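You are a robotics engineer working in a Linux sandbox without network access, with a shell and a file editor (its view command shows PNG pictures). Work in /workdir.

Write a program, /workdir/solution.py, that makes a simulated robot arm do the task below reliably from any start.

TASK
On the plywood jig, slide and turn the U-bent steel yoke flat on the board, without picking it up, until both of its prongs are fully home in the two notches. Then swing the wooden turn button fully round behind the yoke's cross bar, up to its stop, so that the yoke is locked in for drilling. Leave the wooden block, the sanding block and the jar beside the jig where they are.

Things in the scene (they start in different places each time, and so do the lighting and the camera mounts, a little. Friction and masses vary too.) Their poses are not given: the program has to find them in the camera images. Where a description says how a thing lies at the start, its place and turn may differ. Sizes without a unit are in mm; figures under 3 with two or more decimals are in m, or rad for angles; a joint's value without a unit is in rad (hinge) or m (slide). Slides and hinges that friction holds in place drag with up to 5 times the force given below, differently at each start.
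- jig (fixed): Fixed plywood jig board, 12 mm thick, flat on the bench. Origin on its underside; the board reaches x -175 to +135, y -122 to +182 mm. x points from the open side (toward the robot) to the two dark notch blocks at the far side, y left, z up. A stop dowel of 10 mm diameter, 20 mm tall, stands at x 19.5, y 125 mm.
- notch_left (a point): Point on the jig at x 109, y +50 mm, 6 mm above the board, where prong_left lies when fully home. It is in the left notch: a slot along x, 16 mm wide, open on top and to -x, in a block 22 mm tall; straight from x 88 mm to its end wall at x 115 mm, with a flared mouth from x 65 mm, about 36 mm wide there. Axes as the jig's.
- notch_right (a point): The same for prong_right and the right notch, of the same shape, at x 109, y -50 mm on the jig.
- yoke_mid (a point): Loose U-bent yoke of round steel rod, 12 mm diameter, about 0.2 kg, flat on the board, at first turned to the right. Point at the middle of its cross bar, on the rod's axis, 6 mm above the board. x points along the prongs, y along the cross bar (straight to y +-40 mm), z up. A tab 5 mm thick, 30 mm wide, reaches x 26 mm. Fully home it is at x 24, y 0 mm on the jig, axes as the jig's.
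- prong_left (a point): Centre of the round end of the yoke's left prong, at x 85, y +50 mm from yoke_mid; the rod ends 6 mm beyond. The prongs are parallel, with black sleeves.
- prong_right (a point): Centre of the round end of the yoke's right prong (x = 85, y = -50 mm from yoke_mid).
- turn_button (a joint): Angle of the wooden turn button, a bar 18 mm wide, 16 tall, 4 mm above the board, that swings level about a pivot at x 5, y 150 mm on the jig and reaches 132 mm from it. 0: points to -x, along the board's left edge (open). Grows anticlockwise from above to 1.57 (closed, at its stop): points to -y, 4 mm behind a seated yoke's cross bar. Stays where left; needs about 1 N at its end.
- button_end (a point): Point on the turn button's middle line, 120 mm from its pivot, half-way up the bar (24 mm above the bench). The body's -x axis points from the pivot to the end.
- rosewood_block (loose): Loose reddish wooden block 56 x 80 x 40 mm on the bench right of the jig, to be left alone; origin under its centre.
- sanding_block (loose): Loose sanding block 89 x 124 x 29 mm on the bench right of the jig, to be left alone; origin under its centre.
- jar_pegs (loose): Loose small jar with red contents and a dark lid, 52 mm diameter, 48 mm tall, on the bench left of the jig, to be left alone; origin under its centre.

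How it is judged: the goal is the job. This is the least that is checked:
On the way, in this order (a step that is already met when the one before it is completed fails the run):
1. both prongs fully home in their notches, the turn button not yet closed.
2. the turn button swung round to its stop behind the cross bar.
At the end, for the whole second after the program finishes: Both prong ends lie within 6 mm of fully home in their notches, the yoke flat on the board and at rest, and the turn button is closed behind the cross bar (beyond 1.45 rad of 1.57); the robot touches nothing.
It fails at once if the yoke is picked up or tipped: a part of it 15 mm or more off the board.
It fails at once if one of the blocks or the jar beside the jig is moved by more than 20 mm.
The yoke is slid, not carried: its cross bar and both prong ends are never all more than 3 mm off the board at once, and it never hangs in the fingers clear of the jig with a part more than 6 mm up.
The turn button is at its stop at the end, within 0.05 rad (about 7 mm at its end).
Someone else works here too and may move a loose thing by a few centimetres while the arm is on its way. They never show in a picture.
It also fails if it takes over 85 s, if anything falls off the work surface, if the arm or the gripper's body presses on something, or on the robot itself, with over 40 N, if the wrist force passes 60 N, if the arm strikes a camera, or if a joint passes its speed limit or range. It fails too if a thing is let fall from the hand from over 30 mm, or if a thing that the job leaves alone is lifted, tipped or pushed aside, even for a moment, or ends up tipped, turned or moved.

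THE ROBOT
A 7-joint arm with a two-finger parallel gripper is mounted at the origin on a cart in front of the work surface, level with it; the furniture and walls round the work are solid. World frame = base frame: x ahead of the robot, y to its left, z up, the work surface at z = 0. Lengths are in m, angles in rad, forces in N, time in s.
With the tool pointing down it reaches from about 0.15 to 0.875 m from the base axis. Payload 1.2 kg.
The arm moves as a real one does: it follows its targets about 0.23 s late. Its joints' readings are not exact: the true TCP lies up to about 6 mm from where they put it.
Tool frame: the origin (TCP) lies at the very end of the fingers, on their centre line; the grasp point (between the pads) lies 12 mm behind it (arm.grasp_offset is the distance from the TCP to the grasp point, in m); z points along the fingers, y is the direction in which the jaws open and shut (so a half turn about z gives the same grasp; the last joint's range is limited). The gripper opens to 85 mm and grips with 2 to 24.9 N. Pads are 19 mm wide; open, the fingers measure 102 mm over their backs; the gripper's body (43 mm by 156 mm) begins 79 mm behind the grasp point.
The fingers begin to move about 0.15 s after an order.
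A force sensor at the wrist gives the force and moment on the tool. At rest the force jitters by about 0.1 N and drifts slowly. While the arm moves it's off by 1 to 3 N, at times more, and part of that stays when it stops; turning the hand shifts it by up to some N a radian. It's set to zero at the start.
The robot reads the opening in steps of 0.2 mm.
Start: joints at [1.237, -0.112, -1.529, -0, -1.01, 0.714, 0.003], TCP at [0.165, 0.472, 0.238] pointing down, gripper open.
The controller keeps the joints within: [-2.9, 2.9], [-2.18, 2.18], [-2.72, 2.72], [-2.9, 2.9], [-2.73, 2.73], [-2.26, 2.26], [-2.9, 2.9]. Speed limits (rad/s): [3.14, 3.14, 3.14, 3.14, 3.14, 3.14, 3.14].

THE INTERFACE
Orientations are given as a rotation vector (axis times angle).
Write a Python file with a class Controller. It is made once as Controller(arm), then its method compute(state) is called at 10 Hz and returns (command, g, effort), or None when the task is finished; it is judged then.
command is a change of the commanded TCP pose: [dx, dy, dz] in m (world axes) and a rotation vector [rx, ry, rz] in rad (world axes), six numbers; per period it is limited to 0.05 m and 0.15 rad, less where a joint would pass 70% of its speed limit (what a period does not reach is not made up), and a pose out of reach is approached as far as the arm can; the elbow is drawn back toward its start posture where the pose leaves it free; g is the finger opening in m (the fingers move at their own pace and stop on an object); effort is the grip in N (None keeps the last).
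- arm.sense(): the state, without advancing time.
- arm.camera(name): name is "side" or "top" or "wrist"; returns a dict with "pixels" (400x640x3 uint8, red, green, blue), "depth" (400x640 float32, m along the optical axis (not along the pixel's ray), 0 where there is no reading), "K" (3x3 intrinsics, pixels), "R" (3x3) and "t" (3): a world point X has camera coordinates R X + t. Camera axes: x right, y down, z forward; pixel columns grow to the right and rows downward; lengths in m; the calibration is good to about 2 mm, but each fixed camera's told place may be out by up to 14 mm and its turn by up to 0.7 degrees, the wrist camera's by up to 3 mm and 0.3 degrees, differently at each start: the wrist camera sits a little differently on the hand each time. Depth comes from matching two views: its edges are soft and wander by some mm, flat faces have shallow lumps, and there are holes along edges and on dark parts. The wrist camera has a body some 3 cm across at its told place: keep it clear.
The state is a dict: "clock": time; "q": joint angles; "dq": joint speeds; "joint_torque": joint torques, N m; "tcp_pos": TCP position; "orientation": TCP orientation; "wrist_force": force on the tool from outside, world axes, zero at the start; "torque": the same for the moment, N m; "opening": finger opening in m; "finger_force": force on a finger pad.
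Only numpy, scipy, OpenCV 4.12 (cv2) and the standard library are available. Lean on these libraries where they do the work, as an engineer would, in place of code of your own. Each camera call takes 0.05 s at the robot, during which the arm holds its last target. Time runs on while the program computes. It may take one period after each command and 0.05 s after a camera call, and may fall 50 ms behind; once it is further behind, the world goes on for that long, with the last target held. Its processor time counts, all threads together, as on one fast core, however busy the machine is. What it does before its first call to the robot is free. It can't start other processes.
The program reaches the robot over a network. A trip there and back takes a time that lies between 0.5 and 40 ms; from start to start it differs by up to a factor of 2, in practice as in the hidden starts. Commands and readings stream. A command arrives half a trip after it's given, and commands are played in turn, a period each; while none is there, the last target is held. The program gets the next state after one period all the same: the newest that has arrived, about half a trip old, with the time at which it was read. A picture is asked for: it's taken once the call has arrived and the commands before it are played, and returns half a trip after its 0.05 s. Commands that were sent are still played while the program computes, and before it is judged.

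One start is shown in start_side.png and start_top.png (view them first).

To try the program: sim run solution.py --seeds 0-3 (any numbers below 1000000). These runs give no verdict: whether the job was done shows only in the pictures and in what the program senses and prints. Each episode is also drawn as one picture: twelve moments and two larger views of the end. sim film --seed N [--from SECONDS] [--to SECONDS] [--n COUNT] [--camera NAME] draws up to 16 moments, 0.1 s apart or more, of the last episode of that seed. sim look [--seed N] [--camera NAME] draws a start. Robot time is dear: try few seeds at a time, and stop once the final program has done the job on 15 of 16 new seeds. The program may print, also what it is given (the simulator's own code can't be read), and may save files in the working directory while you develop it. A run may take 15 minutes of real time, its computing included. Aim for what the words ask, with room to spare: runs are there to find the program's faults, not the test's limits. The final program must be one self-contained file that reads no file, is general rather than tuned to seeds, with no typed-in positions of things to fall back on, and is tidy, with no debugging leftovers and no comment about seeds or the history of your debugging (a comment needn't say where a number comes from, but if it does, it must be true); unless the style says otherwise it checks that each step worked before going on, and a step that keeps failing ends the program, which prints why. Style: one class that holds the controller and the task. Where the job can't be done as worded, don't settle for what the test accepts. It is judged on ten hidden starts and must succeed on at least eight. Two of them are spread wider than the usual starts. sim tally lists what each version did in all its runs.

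View /workdir/start_side.png

View /workdir/start_top.png

```bash
cd /workdir; ls -la; sim --help; nproc; python3 -c "import sys; print(sys.version)"; python3 -c "import matplotlib"
```

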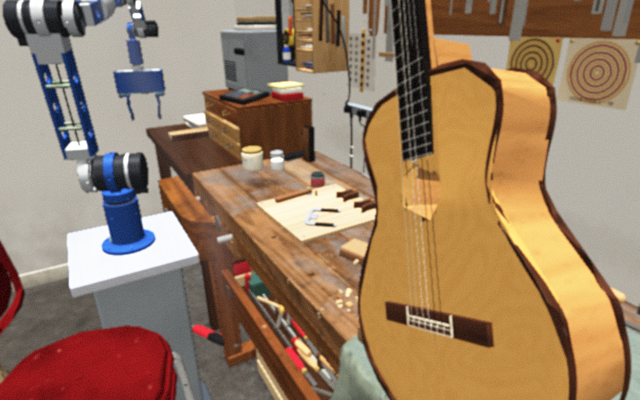

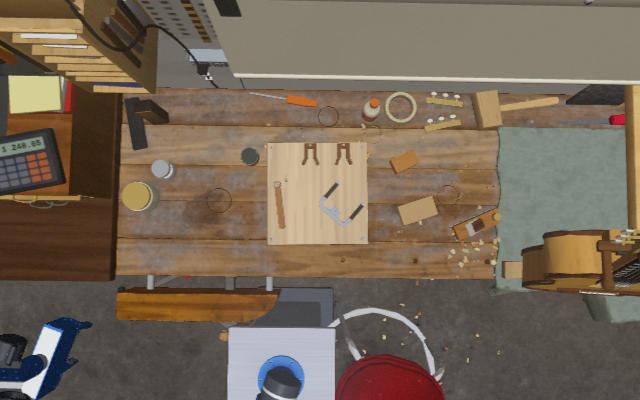

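```text
total 820
drwxr-xr-x  3 agent agent   4096 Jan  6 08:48 .
drwxr-xr-x 23 root  root    4096 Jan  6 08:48 ..
drwxr-xr-x  2 agent agent   4096 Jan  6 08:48 pics
-rw-r--r--  1 agent agent 447249 Jan  1  1970 start_side.png
-rw-r--r--  1 agent agent 373478 Jan  1  1970 start_top.png
usage: sim [-h] {run,look,film,tally} ...

positional arguments:
  {run,look,film,tally}

options:
  -h, --help            show this help message and exit
4
3.13.15 (main, Aug  5 2026, 12:25:43) [GCC 15.3.0]
Traceback (most recent call last):
  File "<string>", line 1, in <module>
    import matplotlib
ModuleNotFoundError: No module named 'matplotlib'
```

```bash
cd /workdir; for c in run look film tally; do sim $c --help; done; ls pics; python3 -c "import cv2,scipy,numpy; print(cv2.__version__,scipy.__version__,numpy.__version__)"; sim tally
```

```bash
cd /workdir; python3 -c "
import cv2
i=cv2.imread('start_top.png'); cv2.imwrite('z.png',cv2.resize(i[120:270,230:450],None,fx=5,fy=5,interpolation=cv2.INTER_CUBIC))"
```

View /workdir/z.png

```text
usage: sim run [-h] [--seeds SEEDS] [--film] program

positional arguments:
  program

options:
  -h, --help     show this help message and exit
  --seeds SEEDS
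  --film
usage: sim look [-h] [--seed SEED] [--camera CAMERA]

options:
  -h, --help       show this help message and exit
  --seed SEED
  --camera CAMERA
usage: sim film [-h] [--seed SEED] [--from START] [--to STOP] [--n N]
                [--camera CAMERA]

options:
  -h, --help       show this help message and exit
  --seed SEED
  --from START
  --to STOP
  --n N
  --camera CAMERA
usage: sim tally [-h] [program]

positional arguments:
  program

options:
  -h, --help  show this help message and exit
4.12.0 1.16.1 2.3.5
no runs yet
```

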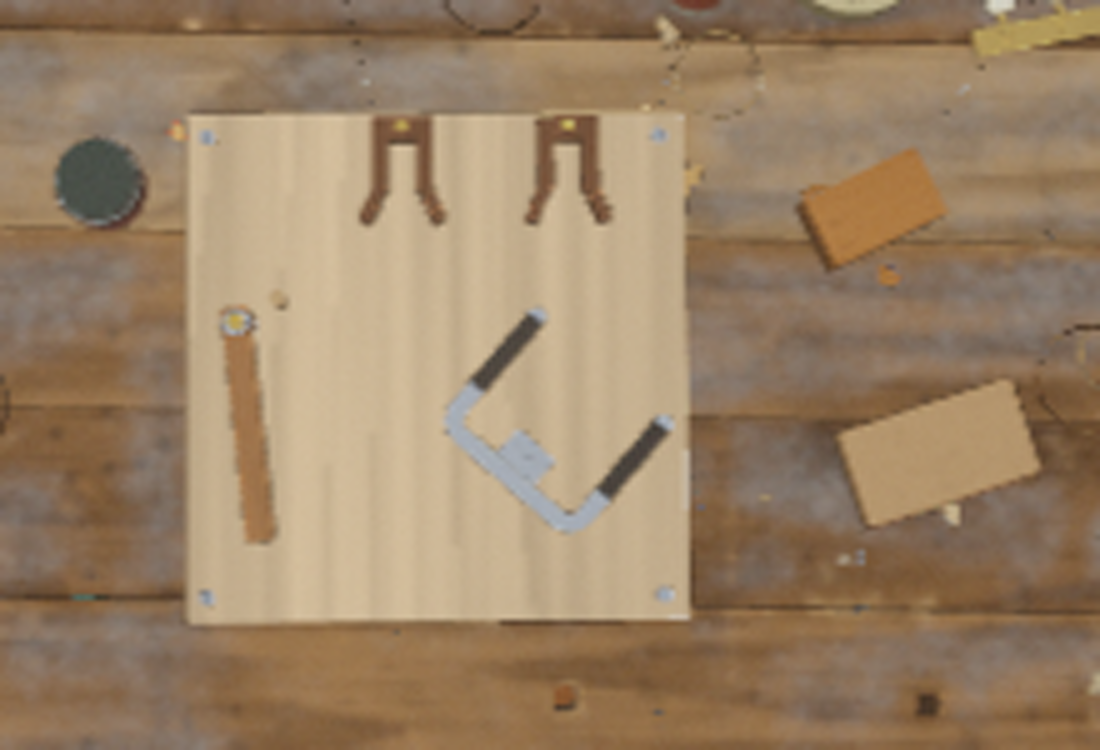

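```bash
cd /workdir; for s in 1 2 3 4 5 6; do sim look --seed $s --camera top; done; sim look --seed 1 --camera wrist; ls pics
```

```text
picture: /workdir/pics/look_1.png
picture: /workdir/pics/look_2.png
picture: /workdir/pics/look_3.png
picture: /workdir/pics/look_4.png
picture: /workdir/pics/look_5.png
picture: /workdir/pics/look_6.png
picture: /workdir/pics/look_7.png
look_1.png
look_2.png
look_3.png
look_4.png
look_5.png
look_6.png
look_7.png
```

```bash
cd /workdir; python3 -c "
import cv2,numpy as np
I=[cv2.imread(f'pics/look_{k}.png') for k in range(1,8)]
print([i.shape for i in I])
J=[cv2.resize(i[100:300,190:470],None,fx=2,fy=2) for i in I[:6]]
cv2.imwrite('z.png',np.vstack([np.hstack(J[:3]),np.hstack(J[3:])]))"
```

View /workdir/z.png

View /workdir/pics/look_7.png

```text
[(400, 640, 3), (400, 640, 3), (400, 640, 3), (400, 640, 3), (400, 640, 3), (400, 640, 3), (400, 640, 3)]
```

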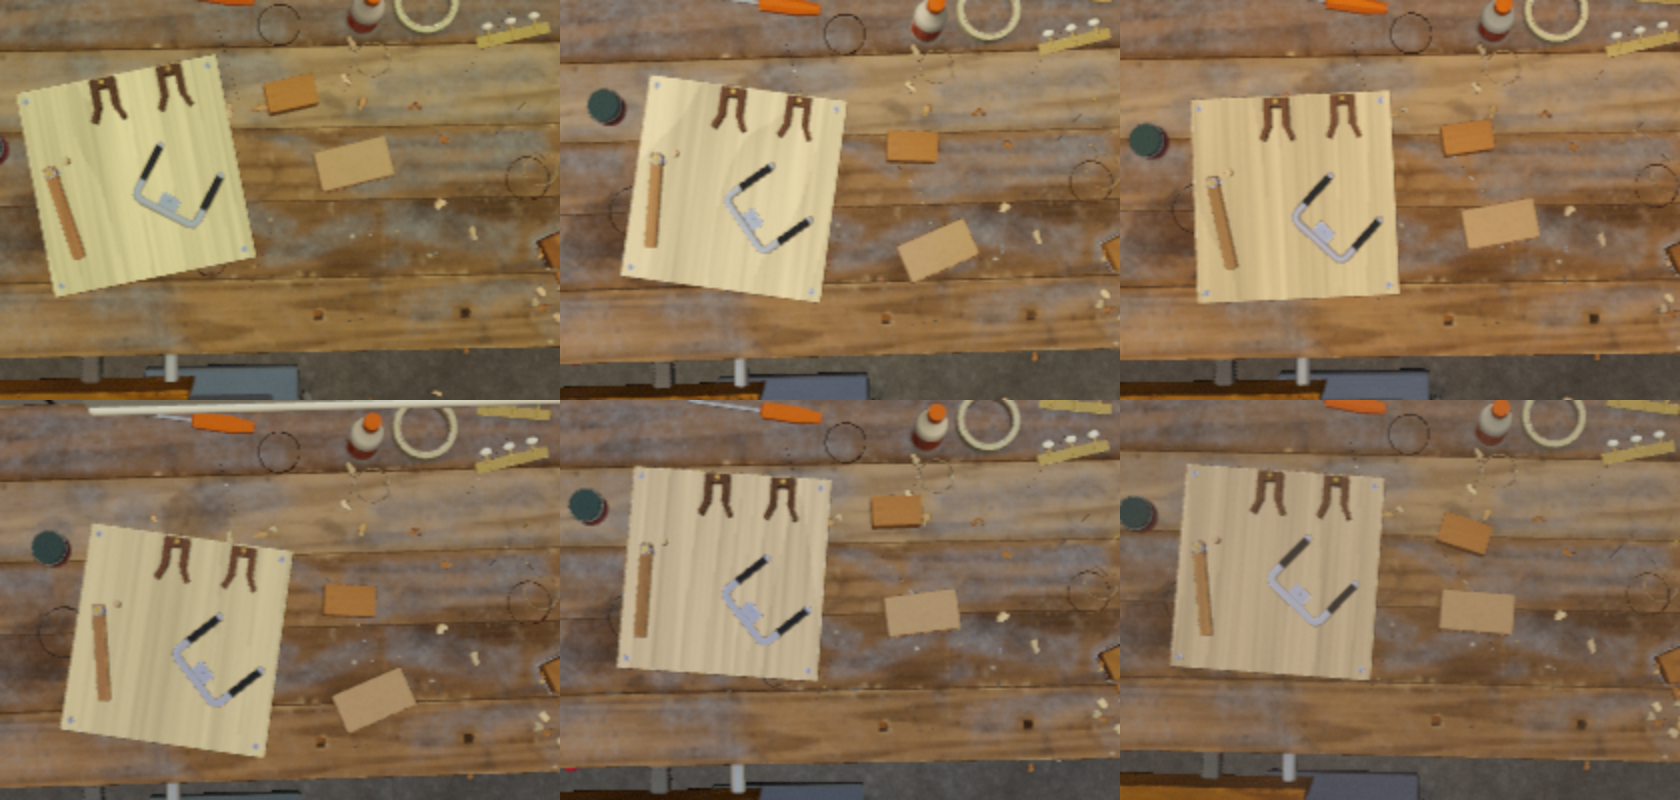

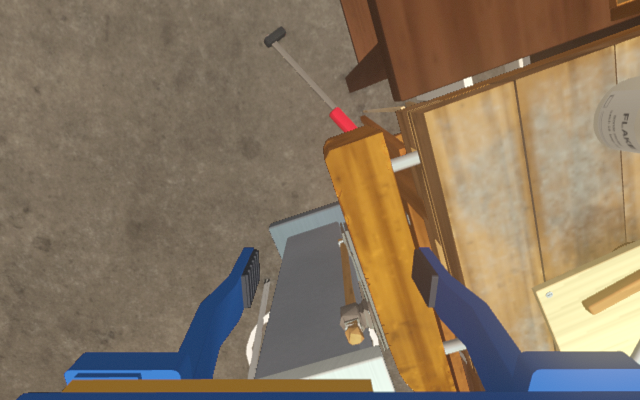

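```bash
cd /workdir; mkdir -p dev; cat > dev/p0.py <<'E'
import numpy as np, pickle
from scipy.spatial.transform import Rotation as Rot
class Controller:
    def __init__(s,arm): s.arm=arm
    def compute(s,st):
        np.set_printoptions(precision=4,suppress=True)
        print(st, s.arm.grasp_offset, [a for a in dir(s.arm) if a[0]!='_'])
        d={n:s.arm.camera(n) for n in('top','side','wrist')}
        for n,c in d.items(): print(n,c['K'],c['R'],-c['R'].T@c['t'])
        R=Rot.from_rotvec(st['orientation']).as_matrix(); c=d['wrist']
        print(R,'cam in tool',R.T@(-c['R'].T@c['t']-st['tcp_pos']),R.T@c['R'].T)
        pickle.dump((st,d),open('/workdir/dev/p0.pkl','wb'))
E
sim run dev/p0.py --seeds 1; ls dev
```

```text
seed 1: ran (1.47 s)
  peaks (forces smoothed over 0.04 s; joint_speed as a share of its limit): {'wrist_N': 0.01, 'joint_speed': 0.0}
  printed:
    {'clock': 0.0, 'q': array([ 1.2367, -0.1079, -1.5295,  0.0029, -1.0158,  0.7116,  0.0034]), 'dq': array([-0.0008, -0.0001,  0.0014,  0.001 ,  0.0005,  0.0009,  0.    ]), 'joint_torque': array([ -0.049 , -12.7447,  18.1187,  -0.2248,   1.358 ,   0.0253,
             0.054 ]), 'tcp_pos': array([0.1637, 0.4707, 0.2361]), 'orientation': array([ 1.8129, -2.5563,  0.0031]), 'wrist_force': array([0., 0., 0.]), 'torque': array([ 0.0044, -0.0101,  0.003 ]), 'finger_force': 0.0, 'opening': 0.084621} 0.0115 ['PlanningError', 'camera', 'grasp_offset', 'sense']
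    top [[452.3474   0.     323.1623]
     [  0.     452.3474 199.4282]
     [  0.       0.       1.    ]] [[-0.019  -0.9998  0.0006]
     [-0.9993  0.019  -0.0323]
     [ 0.0323 -0.0013 -0.9995]] [ 0.4769 -0.0878  1.3534]
    side [[422.1117   0.     316.0871]
     [  0.     422.1117 197.7702]
     [  0.       0.       1.    ]] [[ 0.8561 -0.5166 -0.0114]
     [-0.2212 -0.3464 -0.9116]
     [ 0.467   0.783  -0.4109]] [-0.0674 -1.1471  0.564 ]
    wrist [[304.6216   0.     318.4482]
     [  0.     304.6216 200.6307]
     [  0.       0.       1.    ]] [[ 0.9436 -0.3311 -0.003 ]
     [-0.3142 -0.8984  0.307 ]
     [-0.1043 -0.2887 -0.9517]] [0.1817 0.5525 0.3865]
    [[-0.3307 -0.9437 -0.0051]
     [-0.9437  0.3307 -0.0061]
     [ 0.0074  0.0028 -1.    ]] cam in tool [-0.082   0.0105 -0.1509] [[ 0.0004  0.954   0.2999]
     [-1.      0.0003  0.0002]
     [ 0.0001 -0.2999  0.954 ]]
1 run
p0.pkl
p0.py
```

```bash
cd /workdir; cat > dev/v0.py <<'E'
import pickle,numpy as np,cv2
st,d=pickle.load(open('dev/p0.pkl','rb'))
def hmap(c):
    v,u=np.mgrid[:400,:640]; P=np.stack([u,v,np.ones_like(u)],-1)@np.linalg.inv(c['K']).T*c['depth'][...,None]
    W=(P-c['t'])@c['R']; W[c['depth']==0]=np.nan; return W
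c=d['top'];W=hmap(c)
h=cv2.applyColorMap(np.nan_to_num(np.clip((W[...,2]+.03)/.08*255,0,255)).astype('u1'),cv2.COLORMAP_TURBO)
cv2.imwrite('z.png',cv2.resize(np.vstack([c['pixels'][...,::-1],h]),None,fx=1.5,fy=1.5))
print(W[190,260],W[100,260],W[270,260])
E
python3 dev/v0.py
```

View /workdir/z.png

```text
[0.55107095 0.09543278 0.02630397] [ 0.82479827  0.09546525 -0.00252045] [3.14033733e-01 1.02519113e-01 5.26797808e-05]
```

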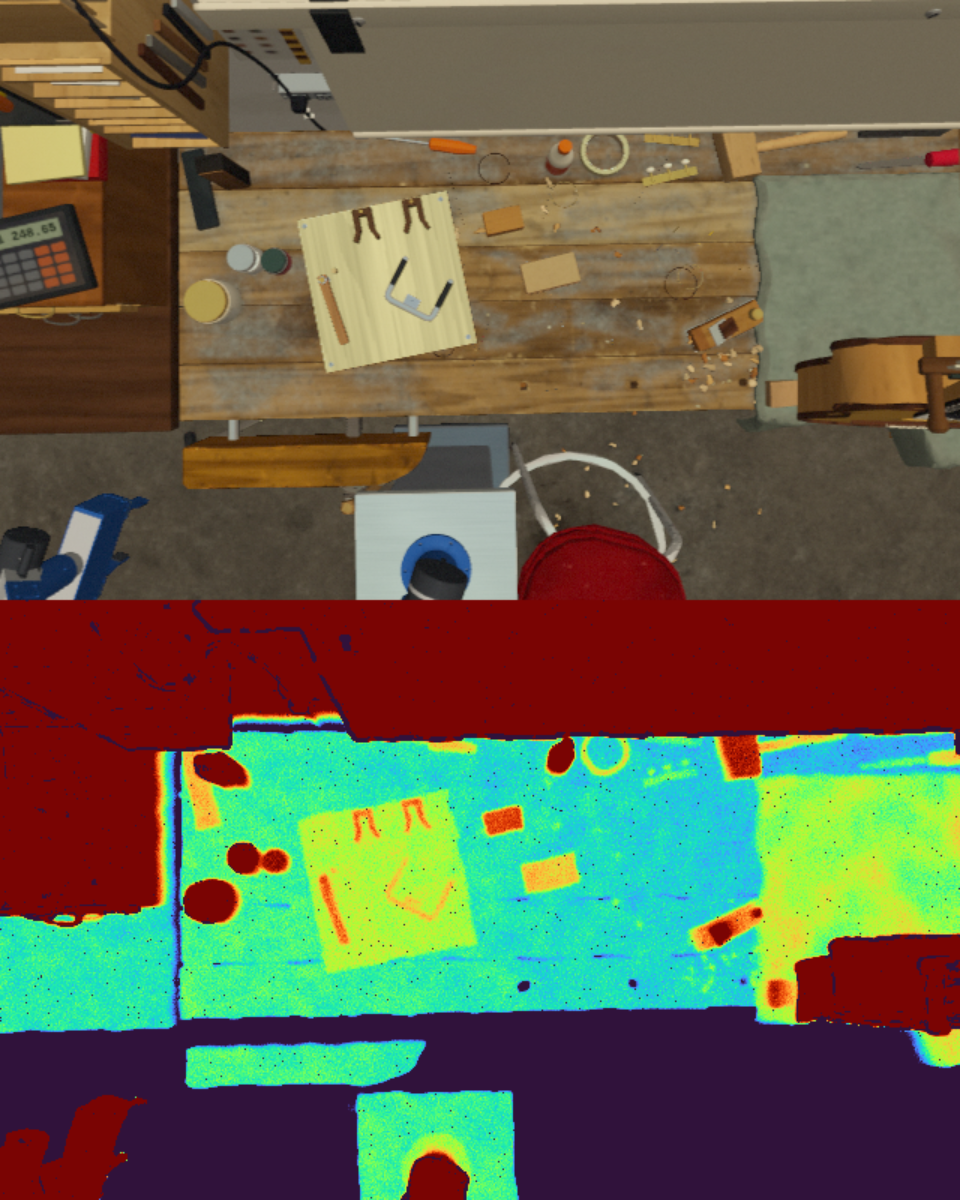

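```bash
cd /workdir; cat > dev/p1.py <<'E'
import numpy as np, pickle
from scipy.spatial.transform import Rotation as Rot
def down(a): return Rot.from_matrix(np.array([[-np.sin(a),np.cos(a),0],[-np.cos(a),-np.sin(a),0],[0,0,-1.]]).T@np.diag([-1,1,1]) ) 
def tool(a):
    y=-np.array([np.cos(a),np.sin(a),0]); z=np.array([0,0,-1.]); return Rot.from_matrix(np.column_stack([np.cross(y,z),y,z]))
class Controller:
    def __init__(s,arm): s.arm=arm; s.g=s.run(); s.log=[]; s.pics=[]; s.op=0.085
    def compute(s,st):
        s.st=st
        c=next(s.g,None)
        if c is None:
            pickle.dump((s.log,s.pics),open('/workdir/dev/p1.pkl','wb')); return None
        s.log.append((st,s.p.copy()))
        return c,s.op,10
    def move(s,p,a,T,w=6):
        d=np.array(p)-s.p; r=(tool(a)*s.R.inv()).as_rotvec(); n=int(T*10)
        u=np.linspace(0,1,n+1); u=np.diff(u*u*(3-2*u))
        for k in u:
            s.p=s.p+d*k
            yield np.r_[d,r]*k
        s.R=tool(a)
        for _ in range(w): yield np.zeros(6)
    def snap(s): s.pics.append((s.st,s.arm.camera('wrist')))
    def run(s):
        s.p=s.st['tcp_pos'].copy(); s.R=Rot.from_rotvec(s.st['orientation'])
        yield from s.move([.54,.06,.22],0,3.5); s.snap()
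        yield from s.move([.52,.05,.12],-.45,1.5); s.snap()
        yield from s.move([.52,.05,.06],-.45,1); s.snap()
        s.op=0
        yield from s.move([.45,.08,.03],-.2,1.5,10); s.snap()
        f0=s.st['wrist_force'][2]
        for _ in range(40):
            if s.st['wrist_force'][2]-f0>5: break
            s.p[2]-=.0008; yield np.array([0,0,-.0008,0,0,0])
        for _ in range(8): yield np.zeros(6)
        s.snap()
        yield from s.move(s.p+[0,0,.02],-.2,1)
E
sim run dev/p1.py --seeds 1; cat > dev/v1.py <<'E'
import pickle,numpy as np,cv2
np.set_printoptions(precision=2,suppress=True,linewidth=200)
log,pics=pickle.load(open('dev/p1.pkl','rb'))
def hmap(c):
    v,u=np.mgrid[:400,:640]; P=np.stack([u,v,np.ones_like(u)],-1)@np.linalg.inv(c['K']).T*c['depth'][...,None]
    W=(P-c['t'])@c['R']; W[c['depth']==0]=np.nan; return W
rows=[]
for st,c in pics:
    W=hmap(c)
    h=cv2.applyColorMap(np.nan_to_num(np.clip((W[...,2]+.01)/.05*255,0,255)).astype('u1'),cv2.COLORMAP_TURBO)
    rows.append(np.hstack([c['pixels'][...,::-1],h]))
cv2.imwrite('z.png',np.vstack(rows[:4]))
for st,p in log[::1]: print('%.2f'%st['clock'],p*1e3,(st['tcp_pos']-p)*1e3,st['wrist_force'],'%.1f'%(st['opening']*1e3),np.abs(st['dq']).max().round(2))
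print(st['q'])
E
python3 dev/v1.py
```

View /workdir/z.png

```text
seed 1: ran (17.62 s)
  peaks (forces smoothed over 0.04 s; joint_speed as a share of its limit): {'wrist_N': 12.25, 'joint_speed': 0.22}
seed 1 drawn, picture: /workdir/pics/film_2_1.png
1 run
0.00 [164.64 469.73 236.11] [-0.9   0.99  0.04] [0. 0. 0.] 84.6 0.0
0.10 [167.29 466.84 235.99] [-3.52  3.88  0.17] [ 0.08 -0.01  0.02] 84.6 0.0
0.20 [171.56 462.18 235.81] [-7.79  8.54  0.34] [-0.05 -0.02 -0.09] 84.6 0.03
0.30 [177.36 455.85 235.56] [-12.94  15.1    1.67] [0.05 0.44 0.  ] 84.6 0.06
0.40 [184.58 447.96 235.25] [-17.06  21.55   4.18] [0.32 0.22 0.7 ] 84.6 0.11
0.50 [193.12 438.64 234.88] [-21.04  26.84   4.83] [-0.12  0.92  0.44] 84.6 0.17
0.60 [202.87 428.   234.47] [-25.    30.72   4.56] [ 0.05  0.46 -0.18] 84.6 0.22
0.70 [213.73 416.15 234.  ] [-28.67  34.73   4.36] [ 0.07  0.08 -0.87] 84.6 0.27
0.80 [225.58 403.21 233.49] [-32.15  38.51   4.27] [-0.21 -0.14  0.02] 84.6 0.32
0.90 [238.33 389.29 232.94] [-35.4   42.2    4.42] [0.01 0.65 0.1 ] 84.6 0.37
1.00 [251.88 374.51 232.36] [-38.36  45.55   4.58] [-0.04 -0.05  0.75] 84.6 0.42
1.10 [266.1  358.98 231.75] [-41.01  48.58   4.75] [-0.71  0.32 -0.21] 84.6 0.47
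1.20 [280.91 342.82 231.12] [-43.3   51.23   4.9 ] [ 0.09  0.35 -0.33] 84.6 0.51
1.30 [296.18 326.14 230.46] [-45.36  53.32   5.01] [-0.28  0.43  1.21] 84.6 0.55
1.40 [311.83 309.06 229.79] [-47.22  54.81   5.1 ] [ 0.77  0.59 -0.39] 84.6 0.59
1.50 [327.74 291.7  229.11] [-48.89  55.84   5.19] [ 0.11  0.37 -0.26] 84.6 0.62
1.60 [343.81 274.16 228.42] [-49.89  56.97   5.24] [-0.33  1.67 -0.92] 84.6 0.64
1.70 [359.93 256.56 227.73] [-50.56  57.72   5.28] [-0.51 -0.12 -0.4 ] 84.6 0.66
1.80 [376.   239.02 227.04] [-50.87  58.06   5.3 ] [-0.43  1.21  0.87] 84.6 0.67
1.90 [391.91 221.65 226.35] [-51.27  57.75   5.67] [0.67 0.78 0.87] 84.6 0.68
2.00 [407.56 204.57 225.68] [-51.86  56.81   5.32] [ 0.35  0.67 -0.27] 84.6 0.67
2.10 [422.84 187.89 225.03] [-52.36  55.44   3.54] [ 0.19  0.6  -0.42] 84.6 0.66
2.20 [437.64 171.73 224.39] [-51.37  54.49   3.1 ] [ 1.19  1.2  -1.02] 84.6 0.65
2.30 [451.87 156.21 223.78] [-50.18  52.96   3.03] [1.22 0.83 0.23] 84.6 0.63
2.40 [465.41 141.42 223.2 ] [-48.49  50.9    2.98] [ 0.76 -0.06  0.91] 84.6 0.6
2.50 [478.16 127.51 222.65] [-46.37  48.13   2.94] [0.93 1.1  0.01] 84.6 0.56
2.60 [490.01 114.56 222.14] [-43.78  44.53   2.86] [0.04 1.19 0.36] 84.6 0.53
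2.70 [500.87 102.71 221.68] [-40.87  40.59   2.75] [0.47 0.07 0.63] 84.6 0.47
2.80 [510.62  92.07 221.26] [-38.03  37.34   2.65] [0.34 0.38 0.89] 84.6 0.47
2.90 [519.16  82.75 220.89] [-34.71  33.31   2.52] [ 0.02  1.   -0.01] 84.6 0.41
3.00 [526.38  74.87 220.58] [-31.03  29.04   2.38] [-0.09  0.26 -0.21] 84.6 0.36
3.10 [532.18  68.54 220.34] [-27.04  24.37   2.14] [ 0.49  0.4  -0.27] 84.6 0.32
3.20 [536.45  63.87 220.15] [-22.36  19.53   2.07] [ 1.24  0.44 -0.7 ] 84.6 0.26
3.30 [539.1   60.99 220.04] [-16.19  15.34   2.37] [ 0.46  0.76 -0.29] 84.6 0.21
3.40 [540.  60. 220.] [-10.16  10.78   2.44] [0.76 0.18 0.19] 84.6 0.17
3.50 [540.  60. 220.] [-5.11  6.63  2.36] [ 0.6   0.79 -0.5 ] 84.6 0.12
3.60 [540.  60. 220.] [-1.85  3.96  2.27] [ 0.79  0.59 -0.55] 84.6 0.07
3.70 [540.  60. 220.] [-0.1   2.64  2.28] [ 0.51  0.57 -0.51] 84.6 0.03
3.80 [540.  60. 220.] [0.66 2.05 2.31] [ 0.68  1.   -0.33] 84.6 0.01
3.90 [540.  60. 220.] [0.78 1.8  2.33] [ 0.23  0.99 -0.2 ] 84.6 0.01
4.00 [540.  60. 220.] [1.01 1.63 2.35] [ 0.43  1.   -0.13] 84.6 0.0
4.10 [539.75  59.87 218.73] [1.39 1.65 3.69] [ 0.36  1.02 -0.29] 84.6 0.0
4.26 [539.03  59.51 215.14] [2.12 1.8  7.21] [ 0.46  0.81 -0.2 ] 84.6 0.0
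4.36 [537.92  58.96 209.6 ] [ 3.63  2.33 12.8 ] [ 0.44  0.97 -0.07] 84.6 0.04
4.46 [536.49  58.25 202.46] [ 6.15  3.02 19.89] [0.43 0.57 0.32] 84.6 0.11
4.56 [534.81  57.41 194.07] [ 8.08  3.63 24.82] [1.03 0.72 0.6 ] 84.6 0.18
4.66 [532.96  56.48 184.8 ] [ 7.74  3.93 27.55] [ 1.09  0.31 -0.11] 84.6 0.25
4.76 [531.    55.5  174.99] [ 7.77  4.24 30.29] [0.77 0.14 0.3 ] 84.6 0.31
4.86 [529.    54.5  165.01] [ 8.06  4.47 32.44] [0.75 0.79 0.17] 84.6 0.36
4.96 [527.04  53.52 155.2 ] [ 8.23  4.71 33.5 ] [-0.29 -0.33 -0.03] 84.6 0.4
5.06 [525.19  52.59 145.93] [ 8.2   4.75 33.42] [-0.61  0.41 -0.05] 84.6 0.42
5.16 [523.51  51.75 137.54] [ 7.93  4.67 32.13] [-0.01 -0.42  0.37] 84.6 0.43
5.26 [522.08  51.04 130.4 ] [ 7.43  4.39 29.69] [ 0.13  0.88 -1.21] 84.6 0.43
5.36 [520.97  50.49 124.86] [ 6.65  4.02 26.01] [ 0.11 -0.64 -0.  ] 84.6 0.42
5.46 [520.25  50.13 121.27] [ 5.65  3.55 21.21] [ 0.09  0.11 -0.05] 84.6 0.32
5.56 [520.  50. 120.] [ 4.38  2.95 15.17] [0.76 0.01 0.29] 84.6 0.25
5.66 [520.  50. 120.] [3.15 2.19 9.51] [ 0.13  0.09 -0.21] 84.6 0.19
5.76 [520.  50. 120.] [2.29 1.72 5.81] [-0.2   0.13 -0.11] 84.6 0.12
5.86 [520.  50. 120.] [1.87 1.52 3.89] [-0.15 -0.18 -0.04] 84.6 0.06
5.96 [520.  50. 120.] [1.78 1.38 3.14] [-0.48  0.15 -0.09] 84.6 0.02
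6.06 [520.  50. 120.] [1.69 1.31 2.84] [-0.24 -0.03  0.13] 84.6 0.01
6.16 [520.  50. 120.] [1.63 1.25 2.65] [-0.22  0.11 -0.03] 84.6 0.0
6.26 [520.    50.   118.32] [1.56 1.24 4.2 ] [-0.46  0.21  0.04] 84.6 0.0
6.42 [520.    50.   113.76] [1.53 1.25 8.68] [-0.49  0.15  0.08] 84.6 0.0
6.52 [520.    50.   107.04] [ 1.63  1.22 15.03] [-0.31 -0.07  0.12] 84.6 0.02
6.62 [520.    50.    98.88] [ 1.77  1.23 21.8 ] [-0.14  0.22 -0.04] 84.6 0.04
6.72 [520.  50.  90.] [ 2.05  1.25 27.66] [-0.59 -0.64  0.52] 84.6 0.07
6.82 [520.    50.    81.12] [ 1.94  1.23 30.4 ] [-0.17  0.36 -0.71] 84.6 0.09
6.92 [520.    50.    72.96] [ 1.77  1.26 30.59] [-0.73  0.39 -0.14] 84.6 0.1
7.02 [520.    50.    66.24] [ 1.63  1.2  28.58] [-0.17 -0.27 -0.12] 84.6 0.11
7.12 [520.    50.    61.68] [ 1.55  1.2  24.46] [-0.68  0.93  0.47] 84.6 0.1
7.22 [520.  50.  60.] [ 1.47  1.15 18.13] [-0.02  0.16 -0.36] 84.6 0.09
7.32 [520.  50.  60.] [ 1.36  1.13 11.45] [-0.44 -0.39  0.07] 84.6 0.07
7.42 [520.  50.  60.] [1.32 1.15 6.79] [-0.34 -0.09 -0.17] 84.6 0.04
7.52 [520.  50.  60.] [1.41 1.18 4.32] [-0.43  0.08  0.23] 84.6 0.02
7.62 [520.  50.  60.] [1.54 1.18 3.28] [-0.33  0.13 -0.16] 84.6 0.01
7.72 [520.  50.  60.] [1.61 1.18 2.86] [0.04 0.04 0.23] 84.6 0.0
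7.82 [520.  50.  60.] [1.64 1.2  2.67] [-0.03  0.02  0.41] 84.6 0.0
7.92 [519.11  50.38  59.62] [2.46 0.79 2.91] [-0.07 -0.08  0.2 ] 84.6 0.0
8.07 [516.6   51.46  58.54] [ 4.92 -0.3   3.89] [ 0.06 -0.    0.34] 84.6 0.0
8.18 [512.72  53.12  56.88] [ 8.58 -2.    5.14] [0.17 0.01 0.45] 82.4 0.02
8.28 [507.72  55.26  54.74] [12.45 -4.17  5.74] [-0.36 -0.14  0.17] 71.6 0.05
8.38 [501.85  57.78  52.22] [15.99 -5.91  6.79] [-0.07 -0.14  0.73] 58.9 0.08
8.47 [495.36  60.56  49.44] [19.01 -7.08  8.53] [ 0.21  0.15 -0.31] 45.8 0.11
8.57 [488.49  63.5   46.5 ] [21.35 -7.87 10.06] [ 0.41  0.11 -0.34] 32.8 0.14
8.68 [481.51  66.5   43.5 ] [22.88 -8.32 11.13] [-0.19 -0.17 -0.5 ] 19.9 0.16
8.78 [474.64  69.44  40.56] [23.63 -8.43 11.72] [ 0.31  0.07 -0.03] 6.8 0.17
8.88 [468.15  72.22  37.78] [23.52 -8.23 11.82] [-0.02 -0.17  0.06] 0.8 0.18
8.97 [462.28  74.74  35.26] [22.61 -7.71 11.5 ] [-0.24 -0.06 -0.17] 0.4 0.18
9.07 [457.28  76.88  33.12] [20.87 -6.96 10.77] [-0.01 -0.15 -0.21] 0.4 0.17
9.18 [453.4   78.54  31.46] [18.35 -5.86  9.69] [ 0.47  0.44 -0.02] 0.4 0.16
9.28 [450.89  79.62  30.38] [14.98 -4.31  8.24] [ 0.06  0.65 -0.09] 0.4 0.14
9.38 [450.  80.  30.] [10.75 -2.14  6.44] [-0.17 -0.33 -0.14] 0.4 0.12
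9.47 [450.  80.  30.] [6.57 0.35 4.7 ] [ 0.12  0.19 -0.19] 0.4 0.09
9.57 [450.  80.  30.] [3.7  2.63 3.55] [0.27 1.59 0.46] 0.4 0.05
9.68 [450.  80.  30.] [2.46 2.15 2.93] [0.58 0.37 0.  ] 0.4 0.03
9.78 [450.  80.  30.] [1.9  2.07 2.6 ] [0.09 0.4  0.38] 0.4 0.01
9.88 [450.  80.  30.] [1.61 2.01 2.51] [0.12 0.36 0.19] 0.4 0.01
9.97 [450.  80.  30.] [1.45 1.97 2.42] [ 0.03  0.38 -0.05] 0.4 0.0
10.07 [450.  80.  30.] [1.33 1.76 2.35] [0.26 0.26 0.1 ] 0.4 0.0
10.18 [450.  80.  30.] [1.34 1.56 2.33] [0.32 0.34 0.23] 0.4 0.0
10.28 [450.  80.  30.] [1.34 1.35 2.33] [ 0.35  0.12 -0.02] 0.4 0.0
10.38 [450.  80.  30.] [1.41 1.26 2.31] [0.4  0.27 0.07] 0.4 0.01
10.47 [450.   80.   29.2] [1.45 1.2  3.12] [0.41 0.27 0.07] 0.4 0.0
10.64 [450.   80.   28.4] [1.47 1.16 3.93] [0.41 0.23 0.12] 0.4 0.0
10.74 [450.   80.   27.6] [1.49 1.16 4.58] [0.53 0.28 0.13] 0.4 0.0
10.84 [450.   80.   26.8] [1.46 1.16 5.11] [0.44 0.39 0.19] 0.4 0.01
10.94 [450.  80.  26.] [1.47 1.16 5.55] [0.52 0.48 0.2 ] 0.4 0.01
11.04 [450.   80.   25.2] [1.73 1.22 5.98] [0.4  0.33 0.1 ] 0.4 0.01
11.14 [450.   80.   24.4] [1.9  1.24 6.14] [ 0.54  0.4  -0.21] 0.4 0.01
11.24 [450.   80.   23.6] [1.75 1.21 5.83] [0.25 0.37 0.01] 0.4 0.02
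11.34 [450.   80.   22.8] [1.61 1.18 5.48] [0.31 0.57 0.08] 0.4 0.02
11.44 [450.  80.  22.] [1.55 1.18 5.23] [ 0.35 -0.03 -0.05] 0.4 0.01
11.54 [450.   80.   21.2] [1.49 1.17 5.07] [0.25 0.18 0.15] 0.4 0.01
11.64 [450.   80.   20.4] [1.51 1.15 5.04] [0.37 0.13 0.03] 0.4 0.01
11.74 [450.   80.   19.6] [1.5  1.17 5.  ] [ 0.51  0.17 -0.04] 0.4 0.01
11.84 [450.   80.   18.8] [1.49 1.16 4.99] [ 0.17 -0.07  0.23] 0.4 0.01
11.94 [450.  80.  18.] [1.48 1.16 4.97] [0.43 0.01 0.08] 0.4 0.01
12.04 [450.   80.   17.2] [1.48 1.17 4.99] [0.59 0.09 0.06] 0.4 0.01
12.14 [450.   80.   16.4] [1.49 1.16 4.98] [0.37 0.32 0.01] 0.4 0.01
12.24 [450.   80.   15.6] [1.49 1.14 4.97] [0.26 0.42 0.28] 0.4 0.01
12.34 [450.   80.   14.8] [1.51 1.13 4.98] [0.47 0.1  0.13] 0.4 0.01
12.44 [450.  80.  14.] [1.47 1.13 4.97] [0.25 0.11 0.43] 0.4 0.01
12.54 [450.   80.   13.2] [1.47 1.15 4.97] [0.12 0.4  0.45] 0.4 0.01
12.64 [450.   80.   12.4] [1.48 1.15 4.98] [0.18 0.57 0.48] 0.4 0.01
12.74 [450.   80.   11.6] [1.5  1.13 4.98] [-0.    0.29  0.58] 0.4 0.01
12.84 [450.   80.   10.8] [1.47 1.15 4.96] [0.38 0.48 0.21] 0.4 0.01
12.94 [450.  80.  10.] [1.48 1.12 4.95] [0.49 0.54 0.2 ] 0.4 0.01
13.04 [450.   80.    9.2] [1.48 1.13 4.97] [0.27 0.27 0.38] 0.4 0.01
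13.14 [450.   80.    8.4] [1.48 1.12 4.97] [0.31 0.47 0.33] 0.4 0.01
13.24 [450.   80.    7.6] [1.49 1.12 5.  ] [0.43 0.39 0.19] 0.4 0.01
13.34 [450.   80.    6.8] [1.49 1.15 4.96] [0.56 0.38 0.13] 0.4 0.01
13.44 [450.  80.   6.] [1.5  1.14 5.  ] [0.22 0.25 0.14] 0.4 0.01
13.54 [450.   80.    5.2] [1.52 1.12 4.99] [0.4  0.47 0.26] 0.4 0.01
13.64 [450.   80.    4.4] [1.49 1.13 5.1 ] [0.16 0.34 1.79] 0.4 0.01
13.74 [450.   80.    3.6] [1.5  1.09 5.83] [-0.52  0.21  4.67] 0.4 0.0
13.84 [450.   80.    3.6] [1.48 1.12 5.8 ] [-1.38  0.14  7.44] 0.4 0.0
13.94 [450.   80.    3.6] [1.48 1.12 5.73] [-2.05  0.09  9.85] 0.4 0.0
14.04 [450.   80.    3.6] [1.5  1.13 5.75] [-2.4   0.02 11.2 ] 0.4 0.0
14.14 [450.   80.    3.6] [1.49 1.13 5.74] [-2.7  -0.   11.54] 0.4 0.0
14.24 [450.   80.    3.6] [1.53 1.14 5.76] [-2.69  0.09 11.64] 0.4 0.0
14.34 [450.   80.    3.6] [1.51 1.15 5.76] [-2.77  0.06 11.7 ] 0.4 0.0
14.44 [450.   80.    3.6] [1.49 1.13 5.74] [-2.83 -0.01 11.54] 0.4 0.0
14.54 [450.   80.    3.6] [1.52 1.1  5.77] [-2.77  0.03 11.73] 0.4 0.0
14.64 [450.    80.     4.16] [1.52 1.14 5.21] [-2.84  0.05 11.7 ] 0.4 0.0
14.81 [450.    80.     5.68] [1.51 1.13 3.67] [-2.78 -0.05 11.6 ] 0.4 0.0
14.91 [450.    80.     7.92] [1.51 1.15 1.43] [-2.86 -0.01 11.71] 0.4 0.0
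15.01 [450.    80.    10.64] [ 1.5   1.15 -1.27] [-2.81 -0.06 11.68] 0.4 0.0
15.11 [450.   80.   13.6] [ 1.49  1.13 -4.26] [-2.2  -0.02 10.62] 0.4 0.0
15.21 [450.    80.    16.56] [ 1.47  1.15 -7.13] [-0.62  0.25  4.41] 0.4 0.01
15.31 [450.    80.    19.28] [ 1.39  1.12 -9.63] [ 0.36  0.61 -0.63] 0.4 0.03
15.41 [450.    80.    21.52] [ -0.79   0.73 -10.39] [0.69 0.37 0.03] 0.4 0.12
15.51 [450.    80.    23.04] [-1.74  0.58 -8.57] [ 0.53  0.6  -0.28] 0.4 0.05
15.61 [450.   80.   23.6] [ 0.06  0.89 -4.94] [ 0.19  0.21 -0.29] 0.4 0.04
15.71 [450.   80.   23.6] [ 0.51  1.   -1.78] [-0.09  0.31 -0.18] 0.4 0.03
15.81 [450.   80.   23.6] [1.05 1.07 0.34] [ 0.39  0.5  -0.34] 0.4 0.02
15.91 [450.   80.   23.6] [1.28 1.11 1.48] [ 0.04  0.51 -0.23] 0.4 0.01
16.01 [450.   80.   23.6] [1.34 1.15 1.96] [0.02 0.15 0.01] 0.4 0.0
16.11 [450.   80.   23.6] [1.38 1.14 2.15] [-0.11  0.01  0.02] 0.4 0.0
16.21 [450.   80.   23.6] [1.39 1.15 2.23] [-0.06  0.14 -0.01] 0.4 0.0
[ 0.18 -0.11 -1.95  0.01 -0.89  0.41 -1.2 ]
```

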